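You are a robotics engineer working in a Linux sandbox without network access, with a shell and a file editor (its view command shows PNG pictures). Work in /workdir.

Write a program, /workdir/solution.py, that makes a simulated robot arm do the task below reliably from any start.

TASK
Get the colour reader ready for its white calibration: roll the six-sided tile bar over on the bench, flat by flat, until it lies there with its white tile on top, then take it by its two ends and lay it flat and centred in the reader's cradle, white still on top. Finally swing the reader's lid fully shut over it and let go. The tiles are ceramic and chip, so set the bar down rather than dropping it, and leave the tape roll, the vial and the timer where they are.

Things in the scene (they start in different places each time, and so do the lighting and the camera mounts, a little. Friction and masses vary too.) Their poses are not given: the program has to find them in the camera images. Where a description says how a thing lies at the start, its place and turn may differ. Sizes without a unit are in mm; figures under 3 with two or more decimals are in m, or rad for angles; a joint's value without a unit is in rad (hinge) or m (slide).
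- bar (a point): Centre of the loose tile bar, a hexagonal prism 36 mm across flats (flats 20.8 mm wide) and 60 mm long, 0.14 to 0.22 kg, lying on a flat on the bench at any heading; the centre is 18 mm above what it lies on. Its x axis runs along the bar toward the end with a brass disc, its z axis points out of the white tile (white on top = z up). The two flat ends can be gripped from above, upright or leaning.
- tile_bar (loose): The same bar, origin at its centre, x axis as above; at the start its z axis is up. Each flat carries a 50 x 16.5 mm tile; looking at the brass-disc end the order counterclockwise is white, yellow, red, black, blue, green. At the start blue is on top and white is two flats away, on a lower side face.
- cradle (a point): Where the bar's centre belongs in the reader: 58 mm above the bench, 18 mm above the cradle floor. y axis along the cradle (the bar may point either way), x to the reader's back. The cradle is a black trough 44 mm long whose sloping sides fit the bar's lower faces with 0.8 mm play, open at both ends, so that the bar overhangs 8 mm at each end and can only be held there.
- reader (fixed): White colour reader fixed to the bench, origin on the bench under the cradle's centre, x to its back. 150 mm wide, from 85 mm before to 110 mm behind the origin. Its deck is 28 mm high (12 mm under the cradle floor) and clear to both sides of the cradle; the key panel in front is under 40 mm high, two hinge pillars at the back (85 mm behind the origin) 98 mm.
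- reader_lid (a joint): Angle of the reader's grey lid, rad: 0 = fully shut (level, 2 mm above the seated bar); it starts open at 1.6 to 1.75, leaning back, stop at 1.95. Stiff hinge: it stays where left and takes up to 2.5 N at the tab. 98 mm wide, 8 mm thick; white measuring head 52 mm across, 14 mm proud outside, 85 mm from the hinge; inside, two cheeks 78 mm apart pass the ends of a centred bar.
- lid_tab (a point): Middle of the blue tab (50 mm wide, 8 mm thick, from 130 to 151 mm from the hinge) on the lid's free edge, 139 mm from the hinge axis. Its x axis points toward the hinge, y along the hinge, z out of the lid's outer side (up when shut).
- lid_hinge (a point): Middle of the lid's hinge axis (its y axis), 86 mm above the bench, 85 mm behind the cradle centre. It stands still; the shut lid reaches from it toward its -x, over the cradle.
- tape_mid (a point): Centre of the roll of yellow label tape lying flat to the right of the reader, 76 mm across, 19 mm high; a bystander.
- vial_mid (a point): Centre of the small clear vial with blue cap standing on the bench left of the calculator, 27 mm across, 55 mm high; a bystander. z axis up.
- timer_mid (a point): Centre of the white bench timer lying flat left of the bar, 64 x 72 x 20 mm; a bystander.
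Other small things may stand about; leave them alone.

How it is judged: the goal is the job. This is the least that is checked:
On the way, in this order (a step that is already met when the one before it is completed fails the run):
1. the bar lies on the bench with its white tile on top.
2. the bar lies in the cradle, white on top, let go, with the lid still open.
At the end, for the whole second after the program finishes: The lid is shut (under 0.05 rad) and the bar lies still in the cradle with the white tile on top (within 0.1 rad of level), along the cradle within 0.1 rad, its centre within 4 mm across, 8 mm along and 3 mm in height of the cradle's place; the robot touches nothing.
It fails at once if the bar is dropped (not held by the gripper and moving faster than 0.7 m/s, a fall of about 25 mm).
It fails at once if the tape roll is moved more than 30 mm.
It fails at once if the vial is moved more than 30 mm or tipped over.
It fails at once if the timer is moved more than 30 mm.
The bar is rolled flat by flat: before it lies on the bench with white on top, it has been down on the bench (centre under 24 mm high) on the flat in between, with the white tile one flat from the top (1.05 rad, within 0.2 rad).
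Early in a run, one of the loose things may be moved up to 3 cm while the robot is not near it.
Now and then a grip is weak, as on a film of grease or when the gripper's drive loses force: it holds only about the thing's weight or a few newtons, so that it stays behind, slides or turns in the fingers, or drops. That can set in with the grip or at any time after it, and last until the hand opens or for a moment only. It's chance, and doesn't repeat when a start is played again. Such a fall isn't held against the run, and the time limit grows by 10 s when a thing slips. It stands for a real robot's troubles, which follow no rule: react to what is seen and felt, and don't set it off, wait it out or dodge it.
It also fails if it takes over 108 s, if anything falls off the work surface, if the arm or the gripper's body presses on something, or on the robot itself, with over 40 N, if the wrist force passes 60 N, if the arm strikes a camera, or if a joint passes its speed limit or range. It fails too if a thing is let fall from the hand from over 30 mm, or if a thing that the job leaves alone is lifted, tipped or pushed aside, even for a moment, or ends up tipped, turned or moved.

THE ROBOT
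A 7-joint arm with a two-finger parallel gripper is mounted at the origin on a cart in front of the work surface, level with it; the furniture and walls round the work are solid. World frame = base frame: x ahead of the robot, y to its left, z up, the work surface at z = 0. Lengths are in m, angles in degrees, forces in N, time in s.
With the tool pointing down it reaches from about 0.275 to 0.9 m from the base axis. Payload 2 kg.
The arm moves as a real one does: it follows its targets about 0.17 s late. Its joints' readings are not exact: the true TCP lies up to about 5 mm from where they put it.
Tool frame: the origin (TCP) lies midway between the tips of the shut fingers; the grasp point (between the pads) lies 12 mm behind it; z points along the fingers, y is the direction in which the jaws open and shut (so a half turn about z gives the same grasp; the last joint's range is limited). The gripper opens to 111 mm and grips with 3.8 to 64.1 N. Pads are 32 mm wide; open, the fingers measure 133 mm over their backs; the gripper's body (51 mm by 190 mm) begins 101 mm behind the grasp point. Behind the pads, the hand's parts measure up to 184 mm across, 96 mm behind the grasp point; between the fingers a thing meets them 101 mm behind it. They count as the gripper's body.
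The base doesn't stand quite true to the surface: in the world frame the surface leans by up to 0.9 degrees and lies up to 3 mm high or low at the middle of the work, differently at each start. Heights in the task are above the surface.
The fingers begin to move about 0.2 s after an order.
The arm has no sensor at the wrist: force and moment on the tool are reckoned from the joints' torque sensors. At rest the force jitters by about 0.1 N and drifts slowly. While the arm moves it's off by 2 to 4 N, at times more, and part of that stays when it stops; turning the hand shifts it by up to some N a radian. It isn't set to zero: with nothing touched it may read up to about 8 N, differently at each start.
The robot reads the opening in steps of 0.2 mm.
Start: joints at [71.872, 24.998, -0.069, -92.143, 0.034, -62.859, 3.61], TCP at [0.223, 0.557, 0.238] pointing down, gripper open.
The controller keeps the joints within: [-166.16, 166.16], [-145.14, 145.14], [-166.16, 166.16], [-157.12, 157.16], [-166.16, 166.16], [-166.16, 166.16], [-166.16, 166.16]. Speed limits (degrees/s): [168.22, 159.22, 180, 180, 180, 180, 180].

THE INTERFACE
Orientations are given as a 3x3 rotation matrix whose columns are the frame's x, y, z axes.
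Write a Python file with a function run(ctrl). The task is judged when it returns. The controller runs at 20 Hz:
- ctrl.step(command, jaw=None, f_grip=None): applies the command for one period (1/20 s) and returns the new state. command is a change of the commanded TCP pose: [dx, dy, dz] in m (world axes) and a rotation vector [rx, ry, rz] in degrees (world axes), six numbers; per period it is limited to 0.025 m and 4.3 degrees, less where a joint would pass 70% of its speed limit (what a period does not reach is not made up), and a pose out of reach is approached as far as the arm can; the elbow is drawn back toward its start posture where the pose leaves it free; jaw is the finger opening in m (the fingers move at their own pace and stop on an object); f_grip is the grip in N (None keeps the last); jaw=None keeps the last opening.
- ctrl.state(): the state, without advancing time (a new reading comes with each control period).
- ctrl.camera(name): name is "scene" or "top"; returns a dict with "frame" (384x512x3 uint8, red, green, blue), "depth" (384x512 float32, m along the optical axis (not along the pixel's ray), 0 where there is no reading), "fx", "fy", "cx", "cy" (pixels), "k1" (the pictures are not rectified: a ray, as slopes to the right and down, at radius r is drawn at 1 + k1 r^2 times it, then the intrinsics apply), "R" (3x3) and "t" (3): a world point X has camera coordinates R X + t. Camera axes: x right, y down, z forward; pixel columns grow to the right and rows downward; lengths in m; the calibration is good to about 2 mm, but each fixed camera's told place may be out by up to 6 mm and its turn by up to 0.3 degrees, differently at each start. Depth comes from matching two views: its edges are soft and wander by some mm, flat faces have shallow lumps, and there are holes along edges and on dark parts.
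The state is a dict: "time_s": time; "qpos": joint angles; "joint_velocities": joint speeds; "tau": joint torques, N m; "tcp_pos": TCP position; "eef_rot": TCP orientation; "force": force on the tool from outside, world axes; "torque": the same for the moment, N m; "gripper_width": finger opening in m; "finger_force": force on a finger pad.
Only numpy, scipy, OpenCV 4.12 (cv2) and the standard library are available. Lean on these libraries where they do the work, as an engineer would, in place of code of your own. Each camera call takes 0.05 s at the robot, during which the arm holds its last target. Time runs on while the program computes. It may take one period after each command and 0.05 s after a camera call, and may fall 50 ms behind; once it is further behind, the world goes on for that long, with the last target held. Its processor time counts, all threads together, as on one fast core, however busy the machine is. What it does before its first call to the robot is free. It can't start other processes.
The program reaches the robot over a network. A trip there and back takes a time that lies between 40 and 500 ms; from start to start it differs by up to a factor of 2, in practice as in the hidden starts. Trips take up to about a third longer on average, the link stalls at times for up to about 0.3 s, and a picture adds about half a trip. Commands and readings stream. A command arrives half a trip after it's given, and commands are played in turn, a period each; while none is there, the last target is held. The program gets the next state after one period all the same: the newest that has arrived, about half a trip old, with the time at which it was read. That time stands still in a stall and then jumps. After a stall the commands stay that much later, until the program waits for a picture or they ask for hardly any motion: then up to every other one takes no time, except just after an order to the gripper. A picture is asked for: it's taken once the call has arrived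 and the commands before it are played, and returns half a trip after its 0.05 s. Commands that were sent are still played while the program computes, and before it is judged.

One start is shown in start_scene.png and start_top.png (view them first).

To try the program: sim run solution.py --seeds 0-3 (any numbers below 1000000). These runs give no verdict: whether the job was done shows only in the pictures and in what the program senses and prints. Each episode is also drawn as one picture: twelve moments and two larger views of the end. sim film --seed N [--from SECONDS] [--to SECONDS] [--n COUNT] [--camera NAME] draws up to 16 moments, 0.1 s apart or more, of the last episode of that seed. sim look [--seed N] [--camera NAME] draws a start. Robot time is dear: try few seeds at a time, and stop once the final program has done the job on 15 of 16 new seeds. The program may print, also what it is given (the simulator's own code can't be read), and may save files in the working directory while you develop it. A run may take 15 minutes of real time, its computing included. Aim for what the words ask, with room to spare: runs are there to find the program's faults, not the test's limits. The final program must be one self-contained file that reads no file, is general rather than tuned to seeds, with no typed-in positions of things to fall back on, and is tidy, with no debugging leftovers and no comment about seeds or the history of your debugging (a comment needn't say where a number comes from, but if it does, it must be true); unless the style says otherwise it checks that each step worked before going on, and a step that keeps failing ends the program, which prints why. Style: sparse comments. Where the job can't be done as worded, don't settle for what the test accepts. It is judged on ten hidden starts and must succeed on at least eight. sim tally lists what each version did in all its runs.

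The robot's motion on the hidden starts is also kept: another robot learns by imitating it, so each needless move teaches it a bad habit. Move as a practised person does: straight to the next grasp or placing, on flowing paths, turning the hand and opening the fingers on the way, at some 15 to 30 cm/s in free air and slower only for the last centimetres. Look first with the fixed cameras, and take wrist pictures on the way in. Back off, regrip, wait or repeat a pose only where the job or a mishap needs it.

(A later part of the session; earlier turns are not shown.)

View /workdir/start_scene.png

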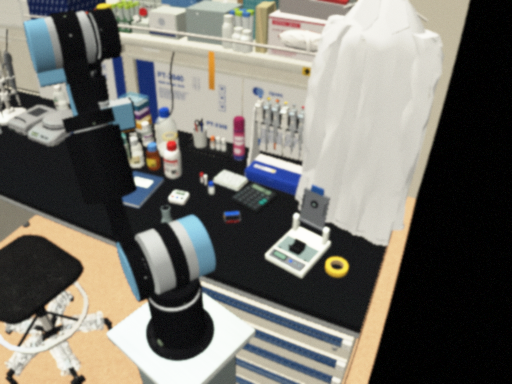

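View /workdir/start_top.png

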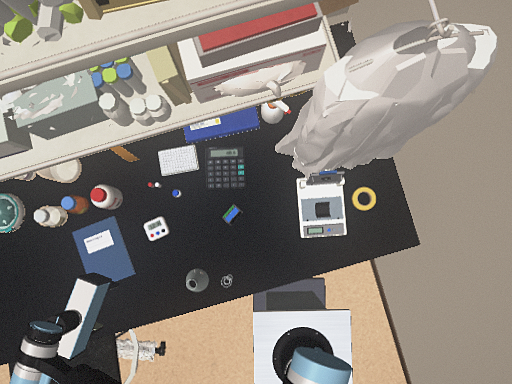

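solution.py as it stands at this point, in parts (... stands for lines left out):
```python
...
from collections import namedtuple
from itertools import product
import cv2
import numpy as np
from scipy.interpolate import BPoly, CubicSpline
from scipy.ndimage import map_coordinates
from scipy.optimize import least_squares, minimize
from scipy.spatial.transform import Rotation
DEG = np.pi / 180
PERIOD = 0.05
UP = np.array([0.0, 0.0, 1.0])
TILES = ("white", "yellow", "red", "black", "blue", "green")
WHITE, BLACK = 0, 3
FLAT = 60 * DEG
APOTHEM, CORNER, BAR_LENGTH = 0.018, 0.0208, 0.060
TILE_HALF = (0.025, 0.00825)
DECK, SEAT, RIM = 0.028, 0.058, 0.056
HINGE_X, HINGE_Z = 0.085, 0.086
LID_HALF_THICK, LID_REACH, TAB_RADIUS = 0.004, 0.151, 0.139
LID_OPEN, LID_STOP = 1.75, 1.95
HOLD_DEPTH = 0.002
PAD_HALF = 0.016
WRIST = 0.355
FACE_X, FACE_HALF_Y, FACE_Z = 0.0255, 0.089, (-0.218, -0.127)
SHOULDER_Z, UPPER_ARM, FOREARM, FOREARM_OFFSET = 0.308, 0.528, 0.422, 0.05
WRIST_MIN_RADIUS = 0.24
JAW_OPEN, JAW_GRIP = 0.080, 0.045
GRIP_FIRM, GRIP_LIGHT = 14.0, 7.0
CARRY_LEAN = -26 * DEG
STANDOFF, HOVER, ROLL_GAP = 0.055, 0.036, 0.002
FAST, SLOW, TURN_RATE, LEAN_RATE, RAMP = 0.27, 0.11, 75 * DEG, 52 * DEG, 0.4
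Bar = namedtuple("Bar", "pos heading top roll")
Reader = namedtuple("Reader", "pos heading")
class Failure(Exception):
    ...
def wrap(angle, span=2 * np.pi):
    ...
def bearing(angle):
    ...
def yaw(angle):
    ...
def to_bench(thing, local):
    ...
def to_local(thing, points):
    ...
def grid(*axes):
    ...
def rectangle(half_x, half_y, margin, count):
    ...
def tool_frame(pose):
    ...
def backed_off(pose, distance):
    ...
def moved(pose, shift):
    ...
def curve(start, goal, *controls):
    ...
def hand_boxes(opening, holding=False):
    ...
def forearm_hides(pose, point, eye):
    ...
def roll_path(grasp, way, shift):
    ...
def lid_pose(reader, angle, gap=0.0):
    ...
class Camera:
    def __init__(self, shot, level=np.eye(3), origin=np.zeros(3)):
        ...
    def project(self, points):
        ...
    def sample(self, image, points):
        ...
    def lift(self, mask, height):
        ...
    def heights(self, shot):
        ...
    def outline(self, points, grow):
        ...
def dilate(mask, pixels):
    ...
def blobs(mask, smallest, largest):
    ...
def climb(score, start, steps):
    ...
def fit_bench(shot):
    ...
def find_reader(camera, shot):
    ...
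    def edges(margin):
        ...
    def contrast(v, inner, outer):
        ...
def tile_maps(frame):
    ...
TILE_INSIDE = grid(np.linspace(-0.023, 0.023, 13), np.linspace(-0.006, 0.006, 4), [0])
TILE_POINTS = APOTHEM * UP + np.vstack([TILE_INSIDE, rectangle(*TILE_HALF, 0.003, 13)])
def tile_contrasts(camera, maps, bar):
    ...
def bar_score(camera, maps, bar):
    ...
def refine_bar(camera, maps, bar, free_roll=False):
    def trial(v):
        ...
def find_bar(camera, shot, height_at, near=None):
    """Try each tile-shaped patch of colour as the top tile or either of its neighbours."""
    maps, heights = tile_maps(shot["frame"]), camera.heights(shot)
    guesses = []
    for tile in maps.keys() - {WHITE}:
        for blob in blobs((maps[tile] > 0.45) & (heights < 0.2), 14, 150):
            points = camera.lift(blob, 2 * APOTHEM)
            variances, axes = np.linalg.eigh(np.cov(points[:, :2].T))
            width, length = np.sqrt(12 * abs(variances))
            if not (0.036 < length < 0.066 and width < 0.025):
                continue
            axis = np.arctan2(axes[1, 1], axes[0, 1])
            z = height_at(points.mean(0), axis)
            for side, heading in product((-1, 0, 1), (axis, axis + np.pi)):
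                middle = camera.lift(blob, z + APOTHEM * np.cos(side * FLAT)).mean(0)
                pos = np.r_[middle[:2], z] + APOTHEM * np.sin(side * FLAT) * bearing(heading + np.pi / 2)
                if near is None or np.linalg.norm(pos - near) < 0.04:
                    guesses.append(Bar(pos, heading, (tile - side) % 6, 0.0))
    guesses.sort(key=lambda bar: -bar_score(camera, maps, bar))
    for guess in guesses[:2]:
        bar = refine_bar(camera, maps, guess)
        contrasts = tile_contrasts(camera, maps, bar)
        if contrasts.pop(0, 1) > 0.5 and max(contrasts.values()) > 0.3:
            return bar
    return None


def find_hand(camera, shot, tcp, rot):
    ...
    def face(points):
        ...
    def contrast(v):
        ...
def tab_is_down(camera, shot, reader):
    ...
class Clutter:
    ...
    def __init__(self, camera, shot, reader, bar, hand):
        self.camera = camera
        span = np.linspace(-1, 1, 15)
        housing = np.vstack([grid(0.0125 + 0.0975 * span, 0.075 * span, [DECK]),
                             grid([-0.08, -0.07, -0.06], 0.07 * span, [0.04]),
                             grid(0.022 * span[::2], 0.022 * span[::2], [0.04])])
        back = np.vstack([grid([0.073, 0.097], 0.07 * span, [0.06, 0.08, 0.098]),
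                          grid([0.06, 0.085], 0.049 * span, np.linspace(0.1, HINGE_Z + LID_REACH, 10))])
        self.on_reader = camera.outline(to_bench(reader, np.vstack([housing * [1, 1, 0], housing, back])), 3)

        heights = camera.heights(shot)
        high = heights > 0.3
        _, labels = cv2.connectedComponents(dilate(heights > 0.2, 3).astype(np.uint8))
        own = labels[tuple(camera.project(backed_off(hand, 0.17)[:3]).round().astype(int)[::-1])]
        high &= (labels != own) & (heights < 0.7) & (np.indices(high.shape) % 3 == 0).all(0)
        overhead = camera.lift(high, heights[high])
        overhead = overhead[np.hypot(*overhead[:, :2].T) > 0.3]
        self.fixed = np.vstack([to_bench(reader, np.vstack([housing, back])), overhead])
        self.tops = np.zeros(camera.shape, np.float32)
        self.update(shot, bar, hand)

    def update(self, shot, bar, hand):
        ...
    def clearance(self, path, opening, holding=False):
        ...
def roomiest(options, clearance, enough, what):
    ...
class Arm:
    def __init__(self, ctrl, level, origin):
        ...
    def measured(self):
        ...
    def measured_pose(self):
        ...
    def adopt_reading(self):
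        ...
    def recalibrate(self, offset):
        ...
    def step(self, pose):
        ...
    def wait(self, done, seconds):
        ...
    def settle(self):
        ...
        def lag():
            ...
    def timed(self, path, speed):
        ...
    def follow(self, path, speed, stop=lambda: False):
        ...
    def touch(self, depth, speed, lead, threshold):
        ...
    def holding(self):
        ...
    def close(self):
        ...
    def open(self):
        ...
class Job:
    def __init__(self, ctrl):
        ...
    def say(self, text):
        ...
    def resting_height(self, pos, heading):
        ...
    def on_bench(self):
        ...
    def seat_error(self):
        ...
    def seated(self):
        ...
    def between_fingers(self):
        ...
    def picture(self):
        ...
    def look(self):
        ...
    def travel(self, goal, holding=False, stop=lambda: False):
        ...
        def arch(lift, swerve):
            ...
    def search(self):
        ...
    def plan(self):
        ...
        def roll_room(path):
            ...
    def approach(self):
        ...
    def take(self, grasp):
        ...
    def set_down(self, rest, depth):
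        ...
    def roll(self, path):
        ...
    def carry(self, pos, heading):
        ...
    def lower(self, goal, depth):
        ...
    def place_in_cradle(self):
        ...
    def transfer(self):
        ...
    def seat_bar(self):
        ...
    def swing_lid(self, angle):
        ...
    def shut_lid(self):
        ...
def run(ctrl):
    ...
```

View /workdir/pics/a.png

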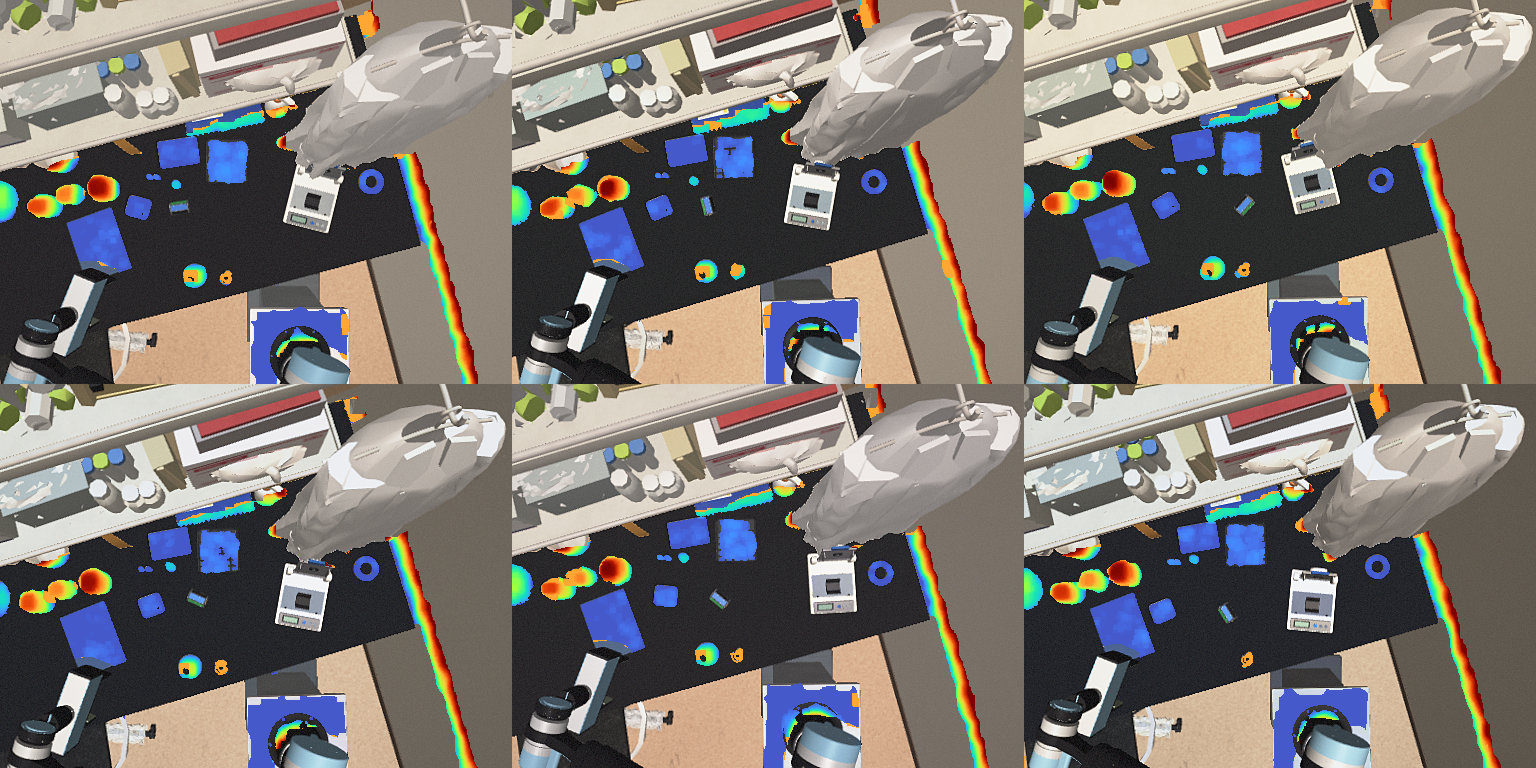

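```bash
cd /workdir; python3 - <<'E'
s=open('solution.py').read()
s=s.replace("high = heights > 0.3\n","high = (heights > 0.3) & (cv2.morphologyEx(heights, cv2.MORPH_GRADIENT, np.ones((3, 3))) < 0.04)\n")
s=s.replace("""        for blob in blobs((maps[tile] > 0.45) & (heights < 0.2), 14, 150):
""","""        for blob in map(np.nonzero, blobs((maps[tile] > 0.45) & (heights < 0.2), 14, 150)):
""")
open('solution.py','w').write(s)
E
OMP_NUM_THREADS=1 python3 off.py | grep -v '^ ' | head -8
cat > tail.py <<'E'

import pickle as _pk, os as _os, sys as _sys
_run=run
class _Rec:
    def __init__(s,c): s.c=c; s.L=[]; s.P=[]; s.job=None
    def state(s): return s.c.state()
    def step(s,cmd,jaw=None,f_grip=None):
        st=s.c.step(cmd,jaw=jaw,f_grip=f_grip); f=_sys._getframe(1); a=f.f_locals['self']; pose=f.f_locals['pose']
        s.L.append((f.f_back.f_code.co_name+'<'+f.f_back.f_back.f_code.co_name,np.array(pose),a.origin.copy(),jaw,f_grip,st,np.array(cmd))); s.level=a.level; return st
    def camera(s,n):
        p=s.c.camera(n); s.P.append((p,s.c.state(),len(s.L))); return p
def run(ctrl):
    r=_Rec(ctrl)
    try: _run(r)
    finally:
        k=len(_os.listdir('logs')); _pk.dump((r.L,r.P,r.level),open('logs/%03d.pkl'%k,'wb')); print('log',k)
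E
mkdir -p logs; cat > go.sh <<'E'
cat solution.py tail.py > dev.py; sim run dev.py --seeds $1
E
sh go.sh 0-0
```

```text
0 0.19 0.01 23489 [ 0.4975 -0.0335  0.    ] -14.1 [0.4775 0.3875 0.018 ] 98.5 4 {0: 0.88, 1: 0.64} [ 9. 30.] 0.028 [-0.021 -0.003]
1 0.22 0.01 22949 [ 0.4801 -0.0069  0.    ] -11.8 [0.4738 0.3284 0.018 ] -166.5 4 {0: 0.83, 1: 0.67} [104.  30.] 0.02 [ 0.005 -0.02 ]
2 0.12 0.01 23078 [0.5182 0.0251 0.    ] 12.6 [0.4528 0.2403 0.018 ] 315.9 4 {0: 0.89, 1: 0.75} [ 46. -30.] 0.022 [0.014 0.015]
3 0.14 0.01 22428 [ 0.4496 -0.0198  0.    ] -12.2 [0.4694 0.3116 0.018 ] 243.8 4 {0: 0.84, 1: 0.69} [-26. -30.] 0.04 [ 0.019 -0.009]
4 0.12 0.01 22651 [ 0.4688 -0.076   0.    ] 2.5 [0.4326 0.2875 0.018 ] 230.1 4 {0: 0.74, 1: 0.71} [-40. -30.] 0.031 [ 0.016 -0.013]
5 0.16 0.01 22641 [0.4223 0.0273 0.    ] -6.3 [0.4018 0.302  0.018 ] -147.9 4 {0: 0.79, 1: 0.67} [122.  30.] 0.043 [ 0.011 -0.018]
6 0.12 0.01 22801 [ 0.4455 -0.0562  0.    ] -3.3 [0.4553 0.2789 0.018 ] 302.6 4 {0: 0.88, 1: 0.64} [ 33. -30.] 0.032 [0.018 0.011]
7 0.13 0.01 23284 [0.4732 0.0083 0.    ] -7.7 [0.4457 0.3714 0.018 ] 122.8 4 {0: 0.9, 1: 0.67} [33. 30.] 0.013 [-0.017 -0.011]
seed 0: ran (26.58 s, 0.36 s of it while the program computed)
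  peaks (forces smoothed over 0.04 s; joint_speed as a share of its limit): {'wrist_N': 40.75, 'joint_speed': 0.41}
  printed:
      7.1 s  rolled from blue to green
     12.2 s  rolled from green to white
     18.2 s  let go in the cradle
     18.5 s  bar seated: -1.5 mm across, 0.3 mm along, -0.01 rad askew
     24.9 s  lid stopped -0.2 mm from its expected height
     24.9 s  lid shut
    log 0
seed 0 drawn, picture: /workdir/pics/film_11_0.png
1 run
```

View /workdir/pics/film_11_0.png

```bash
cd /workdir; cat > an.py <<'E'
import pickle,sys,numpy as np,cv2
from solution import *
def load(k):return pickle.load(open('logs/%03d.pkl'%k,'rb'))
def meas(l,level):
    s=l[5];tcp=(s['tcp_pos']-l[2])@level;rot=level.T@s['eef_rot']
    return np.r_[tcp-HOLD_DEPTH*rot[:,2],np.arctan2(rot[0,1],-rot[1,1]),-np.arcsin(rot[2,0])]
def dump(k,t0=0,t1=999,st=1):
    L,P,level=load(k);np.set_printoptions(suppress=True,linewidth=200)
    for l in L[::st]:
        s=l[5]
        if t0<=s['time_s']<=t1:
            m=meas(l,level);print('%.2f %-22s'%(s['time_s'],l[0]),(l[1]*[1e3,1e3,1e3,1/DEG,1/DEG]).round(1),'z%.1f'%(m[2]*1e3),s['force'].round(1),'w%.1f f%.1f'%(s['gripper_width']*1e3,s['finger_force']))
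def plot(ks):
    rows=[]
    for k in ks:
        L,P,level=load(k);im=np.full((260,1500,3),255,np.uint8);t=np.array([l[5]['time_s'] for l in L]);x=(t/max(30,t[-1])*1500)
        def line(y,c):cv2.polylines(im,[np.c_[x,y].astype(np.int32)],False,c)
        F=np.array([l[5]['force'] for l in L]);F=F-F[0]
        for v in range(-10,50,10):cv2.line(im,(0,200-4*v),(1500,200-4*v),(225,225,225))
        for v in range(0,int(max(30,t[-1])),2):cv2.putText(im,str(v),(int(v/max(30,t[-1])*1500),255),0,.4,0)
        for i,c in enumerate(((0,0,255),(0,160,0),(255,0,0))):line(200-4*F[:,i],c)
        p=np.array([l[5]['tcp_pos'] for l in L]);line(200-np.r_[0,np.linalg.norm(np.diff(p,axis=0),axis=1)/np.maximum(np.diff(t),.04)]*400,(0,0,0))
        line(200-np.array([l[5]['gripper_width'] for l in L])*1500,(200,0,200));cv2.putText(im,'log %d'%k,(5,15),0,.5,0)
        rows.append(im)
    cv2.imwrite('pics/p.png',np.vstack(rows))
def pics(ks):
    rows=[]
    for k in ks:
        L,P,level=load(k);r=[]
        for c,s,i in P[1:]:
            u,v=Camera(c).project(s['tcp_pos']).round().astype(int)
            r.append(cv2.resize(cv2.getRectSubPix(c['frame'],(72,72),(float(u),float(v)))[...,::-1],None,fx=3.5,fy=3.5,interpolation=cv2.INTER_CUBIC))
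        r+=[r[0]*0]*(-len(r)%6)
        rows+=[np.hstack(r[i:i+6]) for i in range(0,len(r),6)]
    cv2.imwrite('pics/q.png',np.vstack(rows))
E
python3 -c "
from an import *
plot([0]);pics([0]);dump(0,4.2,7.2,1);dump(0,16.5,18.3);dump(0,22.3,24.3)"
```

View /workdir/pics/p.png

View /workdir/pics/q.png

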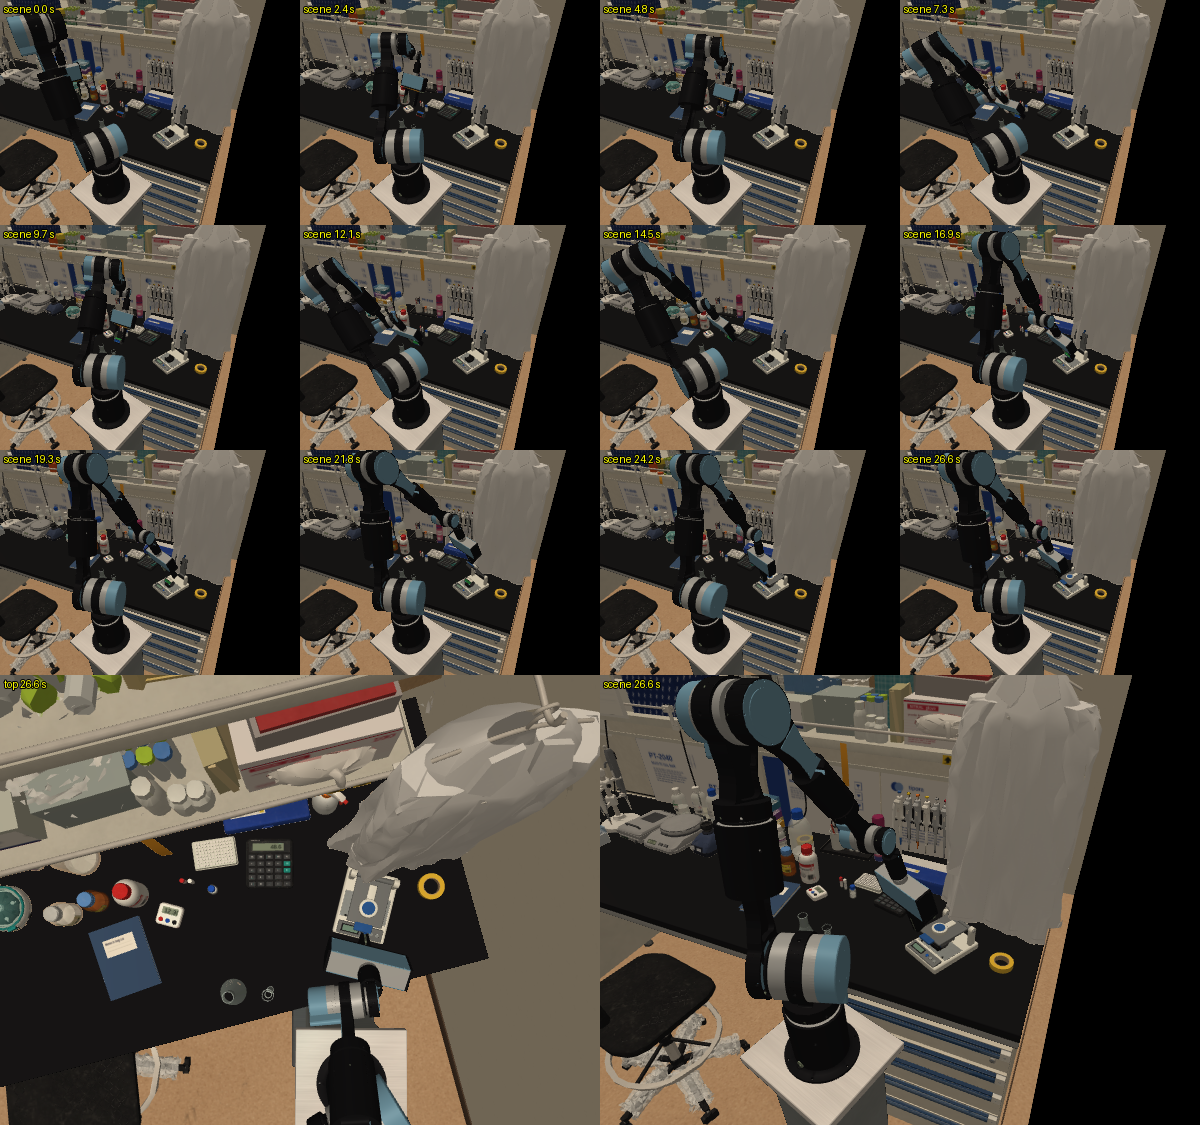

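```text
4.23 wait<close             [477.5 387.4  18.    8.4  30. ] z20.3 [ 4.4 -0.5 -4.9] w80.1 f0.0
4.29 wait<close             [477.5 387.4  18.    8.4  30. ] z19.2 [ 4.5 -0.5 -5.1] w80.1 f0.0
4.34 wait<close             [477.5 387.4  18.    8.4  30. ] z18.7 [ 4.2 -0.6 -5.4] w80.1 f0.0
4.39 wait<close             [477.5 387.4  18.    8.4  30. ] z18.3 [ 4.1 -0.7 -5.5] w80.1 f0.0
4.44 wait<close             [477.5 387.4  18.    8.4  30. ] z18.0 [ 4.3 -0.7 -5.5] w80.1 f0.0
4.48 wait<close             [477.5 387.4  18.    8.4  30. ] z17.8 [ 4.1 -0.5 -5.3] w80.1 f0.0
4.54 wait<close             [477.5 387.4  18.    8.4  30. ] z17.5 [ 4.1 -0.7 -5.1] w73.7 f0.0
4.58 wait<close             [477.5 387.4  18.    8.4  30. ] z17.3 [ 5.5 -4.9 -4.4] w64.2 f0.0
4.64 wait<close             [477.5 387.4  18.    8.4  30. ] z17.3 [ 4.4 -0.8 -3.5] w60.1 f14.0
4.68 follow<roll            [477.4 387.4  18.    8.4  30. ] z17.3 [ 3.5 -1.  -5.1] w60.1 f14.0
4.74 follow<roll            [477.4 387.4  18.1   8.4  29.7] z17.3 [ 3.7 -0.9 -6. ] w60.1 f14.0
4.79 follow<roll            [477.2 387.3  18.3   8.4  29.2] z17.3 [ 3.8 -0.9 -6.7] w60.1 f14.0
4.83 follow<roll            [476.9 387.3  18.7   8.4  28.2] z17.4 [ 3.8 -0.9 -6.7] w60.1 f14.0
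4.88 follow<roll            [476.4 387.2  19.2   8.4  26.7] z17.5 [ 3.7 -0.8 -6.8] w60.1 f14.0
4.94 follow<roll            [475.8 387.1  19.9   8.4  24.7] z17.5 [ 3.8 -0.7 -6.8] w60.1 f14.0
4.98 follow<roll            [475.  387.   20.7   8.4  22.5] z17.3 [ 4.3 -0.6 -6.1] w60.1 f14.0
5.04 follow<roll            [474.2 386.9  21.5   8.4  20. ] z17.4 [ 5.4 -0.6  0.9] w60.1 f14.0
5.09 follow<roll            [473.4 386.8  21.8   8.4  17.5] z17.5 [ 5.5 -0.1  4. ] w60.1 f14.0
5.14 follow<roll            [472.5 386.6  22.1   8.4  15. ] z17.7 [ 5.  -0.3  4.7] w60.1 f14.0
5.18 follow<roll            [471.6 386.5  22.3   8.4  12.5] z17.9 [ 3.7 -0.5  5.1] w60.1 f14.0
5.23 follow<roll            [470.7 386.4  22.5   8.4  10. ] z18.3 [ 3.9 -0.4  2.2] w60.1 f14.0
5.29 follow<roll            [469.9 386.3  22.6   8.4   7.5] z18.9 [ 4.  -0.8 -3.2] w60.1 f14.0
5.34 follow<roll            [469.  386.1  22.7   8.4   5. ] z19.5 [ 4.5 -0.5 -6.9] w60.1 f14.0
5.38 follow<roll            [468.1 386.   22.8   8.4   2.5] z20.1 [ 5.  -0.2 -5.7] w60.1 f14.0
5.44 follow<roll            [467.2 385.9  22.8   8.4   0. ] z21.0 [ 4.8 -2.1 -5.6] w60.1 f14.0
5.48 follow<roll            [466.3 385.7  22.8   8.4  -2.5] z21.5 [ 5.1 -1.2 -6.1] w60.1 f14.0
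5.54 follow<roll            [465.4 385.6  22.7   8.4  -5. ] z22.0 [ 5.4 -1.7 -6.2] w60.1 f14.0
5.59 follow<roll            [464.5 385.5  22.6   8.4  -7.5] z22.3 [ 4.4 -1.2 -5.5] w60.1 f14.0
5.63 follow<roll            [463.6 385.3  22.5   8.4 -10. ] z22.4 [ 4.7 -0.7 -5.4] w60.1 f14.0
5.69 follow<roll            [462.7 385.2  22.3   8.4 -12.5] z22.5 [ 5.  -1.9 -5.4] w60.1 f14.0
5.74 follow<roll            [461.8 385.1  22.1   8.4 -15. ] z22.6 [ 6.  -1.3 -4.2] w60.1 f14.0
5.78 follow<roll            [461.  385.   21.8   8.4 -17.5] z22.5 [ 5.4 -0.8 -4.3] w60.1 f14.0
5.84 follow<roll            [460.1 384.8  21.5   8.4 -20. ] z22.6 [ 4.8 -0.2  0. ] w60.1 f14.0
5.89 follow<roll            [459.3 384.7  21.2   8.4 -22.5] z22.7 [ 4.6 -1.2  2.3] w60.1 f14.0
5.94 follow<roll            [458.6 384.6  20.9   8.4 -24.7] z22.7 [ 4.5 -2.2  2.4] w60.1 f14.0
5.99 follow<roll            [457.9 384.5  20.6   8.4 -26.7] z22.9 [ 5.6 -0.7 -2.3] w60.1 f14.0
6.04 follow<roll            [457.4 384.4  20.3   8.4 -28.2] z22.9 [ 5.3 -1.2 -0.9] w60.1 f14.0
6.08 follow<roll            [457.1 384.4  20.1   8.4 -29.2] z22.8 [ 4.4 -1.8  5.3] w60.1 f14.0
6.14 follow<roll            [457.  384.4  20.    8.4 -29.7] z22.7 [ 2.6 -4.  14.9] w60.1 f14.0
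6.19 follow<roll            [456.9 384.4  20.    8.4 -30. ] z22.5 [ 4.6 -6.  17.5] w60.1 f14.0
6.23 follow<roll            [456.9 384.3  20.    8.4 -30. ] z22.4 [ 5.5 -6.8 17.8] w59.9 f14.0
6.29 touch<set_down         [456.9 384.3  19.4   8.4 -30. ] z21.8 [ 6.4 -5.4 15.6] w59.9 f14.0
6.33 touch<set_down         [456.9 384.3  18.8   8.4 -30. ] z21.2 [ 6.2 -5.3 17. ] w59.9 f14.0
6.39 touch<set_down         [456.9 384.3  18.2   8.4 -30. ] z21.0 [ 6.9 -6.3 21.4] w59.9 f14.0
6.44 set_down<roll          [456.9 384.3  21.    8.4 -30. ] z20.7 [ 7.8 -3.5 12.2] w60.1 f7.0
6.49 wait<open              [456.9 384.3  21.    8.4 -30. ] z20.3 [ 6.9 -3.5 12. ] w60.1 f7.0
6.54 wait<open              [456.9 384.3  21.    8.4 -30. ] z20.3 [ 5.1 -2.4 10. ] w60.1 f7.0
6.59 wait<open              [456.9 384.3  21.    8.4 -30. ] z20.2 [ 4.  -1.4  8.8] w60.1 f7.0
6.63 wait<open              [456.9 384.3  21.    8.4 -30. ] z20.2 [ 4.  -0.1  4.6] w60.1 f7.0
6.69 wait<open              [456.9 384.3  21.    8.4 -30. ] z20.3 [ 4.8  0.  -0.2] w60.1 f7.0
6.73 wait<open              [456.9 384.3  21.    8.4 -30. ] z20.3 [ 4.9 -0.3 -1.7] w60.1 f7.0
6.79 wait<open              [456.9 384.3  21.    8.4 -30. ] z20.4 [ 4.  -0.4 -2. ] w60.1 f7.0
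6.84 wait<open              [456.9 384.3  21.    8.4 -30. ] z20.6 [ 3.8 -0.2 -1.2] w66.2 f0.0
16.52 follow<lower           [497.  -33.5  82.3 -14.1 -26. ] z93.8 [ 4.4 -1.6 -2.4] w59.9 f14.0
16.56 follow<lower           [497.  -33.5  78.5 -14.1 -26. ] z93.5 [ 4.1 -1.7 -2.5] w59.9 f14.0
16.61 follow<lower           [497.  -33.5  74.7 -14.1 -26. ] z93.1 [ 4.2 -1.4 -2.3] w59.9 f14.0
16.67 follow<lower           [497.  -33.6  71.2 -14.1 -26. ] z91.8 [ 4.1 -1.4 -2. ] w59.9 f14.0
16.72 follow<lower           [497.  -33.6  68.1 -14.1 -26. ] z89.5 [ 3.9 -1.3 -2.2] w59.9 f14.0
16.77 follow<lower           [497.  -33.6  65.8 -14.1 -26. ] z86.2 [ 4.3 -1.9 -2.5] w59.9 f14.0
16.82 follow<lower           [497.  -33.6  64.3 -14.1 -26. ] z82.3 [ 4.7 -2.4 -2.9] w59.9 f14.0
16.87 follow<lower           [497.  -33.6  63.4 -14.1 -26. ] z78.2 [ 5.1 -2.6 -1.8] w59.9 f14.0
16.92 follow<lower           [497.  -33.6  63.1 -14.1 -26. ] z74.3 [ 5.5 -3.3 -2.1] w59.9 f14.0
16.96 follow<lower           [497.  -33.6  63.  -14.1 -26. ] z71.3 [ 4.6 -4.  -2.7] w59.9 f14.0
17.02 touch<set_down         [497.  -33.6  63.  -14.1 -26. ] z67.8 [ 4.8 -3.6 -2.1] w59.9 f14.0
17.06 touch<set_down         [497.  -33.6  62.8 -14.1 -26. ] z65.9 [ 5.1 -2.8 -1.6] w59.9 f14.0
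17.11 touch<set_down         [497.  -33.6  62.2 -14.1 -26. ] z64.4 [ 4.9 -2.9 -1.2] w59.9 f14.0
17.16 touch<set_down         [497.  -33.6  61.6 -14.1 -26. ] z63.6 [ 4.6 -3.  -1.4] w60.1 f7.0
17.21 touch<set_down         [497.  -33.6  61.  -14.1 -26. ] z63.3 [ 4.7 -2.8 -1.5] w60.1 f7.0
17.26 touch<set_down         [497.  -33.6  60.4 -14.1 -26. ] z63.2 [ 4.5 -3.1 -1.4] w60.1 f7.0
17.32 touch<set_down         [497.  -33.6  59.8 -14.1 -26. ] z63.0 [ 4.5 -3.3 -1.5] w60.1 f7.0
17.36 touch<set_down         [497.  -33.6  59.2 -14.1 -26. ] z62.9 [ 4.4 -3.5 -1.6] w60.1 f7.0
17.42 touch<set_down         [497.  -33.6  58.6 -14.1 -26. ] z62.7 [ 4.5 -3.7 -1.7] w60.1 f7.0
17.47 touch<set_down         [497.  -33.6  58.  -14.1 -26. ] z62.3 [ 4.3 -4.3 -1.6] w60.1 f7.0
17.51 touch<set_down         [497.  -33.6  57.4 -14.1 -26. ] z61.8 [ 4.3 -4.7 -2. ] w60.1 f7.0
17.56 touch<set_down         [497.  -33.6  56.8 -14.1 -26. ] z61.1 [ 4.  -4.4 -2.5] w60.1 f7.0
17.61 touch<set_down         [497.  -33.6  56.2 -14.1 -26. ] z60.3 [ 3.8 -3.7 -2.8] w60.1 f7.0
17.67 touch<set_down         [497.  -33.6  55.6 -14.1 -26. ] z59.4 [ 3.6 -4.3 -2.9] w60.1 f7.0
17.72 touch<set_down         [497.  -33.6  55.  -14.1 -26. ] z58.6 [ 3.6 -3.2 -2.9] w60.1 f7.0
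17.76 touch<set_down         [497.  -33.6  54.4 -14.1 -26. ] z58.2 [-2.  -0.3 11.7] w60.1 f7.0
17.82 set_down<lower         [497.  -33.6  58.2 -14.1 -26. ] z57.8 [-2.2 -0.6 11.8] w60.1 f7.0
17.86 wait<open              [497.  -33.6  58.2 -14.1 -26. ] z57.5 [-1.9 -0.6 11.6] w60.1 f7.0
17.92 wait<open              [497.  -33.6  58.2 -14.1 -26. ] z57.0 [-1.6 -1.  11.9] w60.1 f7.0
17.97 wait<open              [497.  -33.6  58.2 -14.1 -26. ] z56.6 [-0.7 -1.2 12.2] w60.1 f7.0
18.02 wait<open              [497.  -33.6  58.2 -14.1 -26. ] z56.4 [ 0.4  0.4 12.2] w60.1 f7.0
18.07 wait<open              [497.  -33.6  58.2 -14.1 -26. ] z56.5 [ 4.6 -2.6  0.2] w60.1 f7.0
18.11 wait<open              [497.  -33.6  58.2 -14.1 -26. ] z56.5 [ 4.7 -2.8 -0.9] w60.1 f7.0
18.16 wait<open              [497.  -33.6  58.2 -14.1 -26. ] z56.6 [ 4.5 -2.8 -2.8] w60.1 f7.0
18.21 wait<open              [497.  -33.6  58.2 -14.1 -26. ] z56.8 [ 3.9 -2.8 -1.9] w64.6 f0.0
22.34 swing_lid<shut_lid     [456.4 -23.2 107.2 -14.1 -11.3] z135.5 [ 5.8 -2.7 -1.4] w0.5 f0.2
22.38 swing_lid<shut_lid     [456.  -23.1 104.6 -14.1 -11. ] z130.5 [ 5.9 -1.8 -1. ] w0.5 f0.2
22.43 swing_lid<shut_lid     [455.9 -23.1 102.8 -14.1 -10.8] z125.0 [ 6.  -2.1 -1.2] w0.5 f0.2
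22.49 swing_lid<shut_lid     [455.7 -23.  101.6 -14.1 -10.7] z119.4 [ 5.4 -3.  -1.5] w0.5 f0.2
22.54 swing_lid<shut_lid     [455.7 -23.  101.  -14.1 -10.6] z115.2 [ 5.7 -3.4 -1.5] w0.5 f0.2
22.58 swing_lid<shut_lid     [455.6 -23.  100.7 -14.1 -10.6] z112.0 [ 5.3 -3.7 -1.5] w0.5 f0.2
22.63 swing_lid<shut_lid     [455.6 -23.  100.7 -14.1 -10.6] z108.8 [ 5.3 -3.6 -2.1] w0.5 f0.2
22.68 touch<swing_lid        [455.6 -23.  100.7 -14.1 -10.6] z106.1 [ 5.3 -3.7 -2.3] w0.5 f0.2
22.74 touch<swing_lid        [455.6 -23.  100.7 -14.1 -10.6] z103.9 [ 5.7 -3.7 -2.5] w0.5 f0.2
22.79 touch<swing_lid        [455.6 -23.  100.7 -14.1 -10.6] z102.6 [ 5.7 -3.1 -2.2] w0.5 f0.2
22.83 touch<swing_lid        [455.6 -23.  100.3 -14.1 -10.6] z102.0 [ 5.5 -2.7 -1.7] w0.5 f0.2
22.88 touch<swing_lid        [455.6 -23.   99.9 -14.1 -10.6] z101.5 [ 5.4 -2.6 -1.7] w0.5 f0.2
22.94 touch<swing_lid        [455.6 -23.   99.5 -14.1 -10.6] z101.3 [ 5.5 -2.8 -1.5] w0.5 f0.2
22.99 touch<swing_lid        [455.6 -23.   99.1 -14.1 -10.6] z101.1 [ 5.4 -3.1 -1.3] w0.5 f0.2
23.03 touch<swing_lid        [455.6 -23.   98.7 -14.1 -10.6] z101.0 [ 5.1 -3.4 -1.4] w0.5 f0.2
23.09 touch<swing_lid        [455.6 -23.   98.3 -14.1 -10.6] z100.8 [ 5.2 -3.5 -1.2] w0.5 f0.2
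23.13 touch<swing_lid        [455.6 -23.   97.9 -14.1 -10.6] z100.6 [ 5.2 -3.3 -1.2] w0.5 f0.2
23.19 touch<swing_lid        [455.6 -23.   97.6 -14.1 -10.6] z100.3 [ 4.6 -2.8 -1.4] w0.5 f0.2
23.24 touch<swing_lid        [455.6 -23.   97.3 -14.1 -10.6] z99.9 [ 4.6 -2.7 -1.1] w0.5 f0.2
23.29 touch<swing_lid        [455.6 -23.   96.9 -14.1 -10.6] z99.4 [ 4.7 -2.2 -1.3] w0.5 f0.2
23.33 touch<swing_lid        [455.6 -23.   96.5 -14.1 -10.6] z99.0 [ 4.9 -2.3 -1.4] w0.5 f0.2
23.39 touch<swing_lid        [455.6 -23.   96.1 -14.1 -10.6] z98.4 [ 4.7 -2.3 -1.6] w0.5 f0.2
23.44 touch<swing_lid        [455.6 -23.   95.7 -14.1 -10.6] z98.0 [ 4.8 -2.1 -1.4] w0.5 f0.2
23.48 touch<swing_lid        [455.6 -23.   95.3 -14.1 -10.6] z97.7 [ 5.  -2.  -1.3] w0.5 f0.2
23.53 touch<swing_lid        [455.6 -23.   94.9 -14.1 -10.6] z97.4 [ 4.8 -2.  -1.2] w0.5 f0.2
23.59 touch<swing_lid        [455.6 -23.   94.5 -14.1 -10.6] z96.9 [ 5.3 -2.6 -1.3] w0.5 f0.2
23.63 touch<swing_lid        [455.6 -23.   94.1 -14.1 -10.6] z96.6 [ 4.8 -2.8 -1.4] w0.5 f0.2
23.69 touch<swing_lid        [455.6 -23.   93.7 -14.1 -10.6] z96.1 [ 4.5 -3.  -1. ] w0.5 f0.2
23.73 touch<swing_lid        [455.6 -23.   93.3 -14.1 -10.6] z95.8 [ 4.6 -3.1 -1.3] w0.5 f0.2
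23.79 touch<swing_lid        [455.6 -23.   92.9 -14.1 -10.6] z95.3 [ 4.6 -2.9 -1.3] w0.5 f0.2
23.83 touch<swing_lid        [455.6 -23.   92.5 -14.1 -10.6] z95.0 [ 4.8 -2.9 -1.5] w0.5 f0.2
23.89 touch<swing_lid        [455.6 -23.   92.1 -14.1 -10.6] z94.6 [ 2.8 -2.1  7.4] w0.5 f4.8
23.93 follow<swing_lid       [455.6 -23.   92.3 -14.1 -10.7] z94.4 [ 1.1 -1.1 13.6] w0.5 f7.8
23.98 follow<swing_lid       [455.6 -23.   93.4 -14.1 -10.8] z94.3 [-0.7 -0.7 19. ] w0.5 f10.5
24.04 follow<swing_lid       [455.5 -23.   96.2 -14.1 -11.3] z94.1 [-2.3 -0.1 25.1] w0.5 f13.7
24.09 follow<swing_lid       [455.  -22.9 101.3 -14.1 -12.2] z94.0 [-3.7  0.3 30.9] w0.5 f16.7
24.13 follow<swing_lid       [453.6 -22.5 108.8 -14.1 -13.6] z93.9 [-4.7  0.9 34.5] w0.5 f18.5
24.19 follow<swing_lid       [450.3 -21.7 118.1 -14.1 -15.2] z93.8 [-5.4  2.7 38.3] w0.5 f20.3
24.24 follow<swing_lid       [444.6 -20.2 127.8 -14.1 -16.7] z94.0 [-3.6  0.4 30.9] w0.5 f16.7
24.29 follow<swing_lid       [437.1 -18.4 136.  -14.1 -17.6] z94.9 [ 3.5 -1.   1.6] w0.5 f2.4
```

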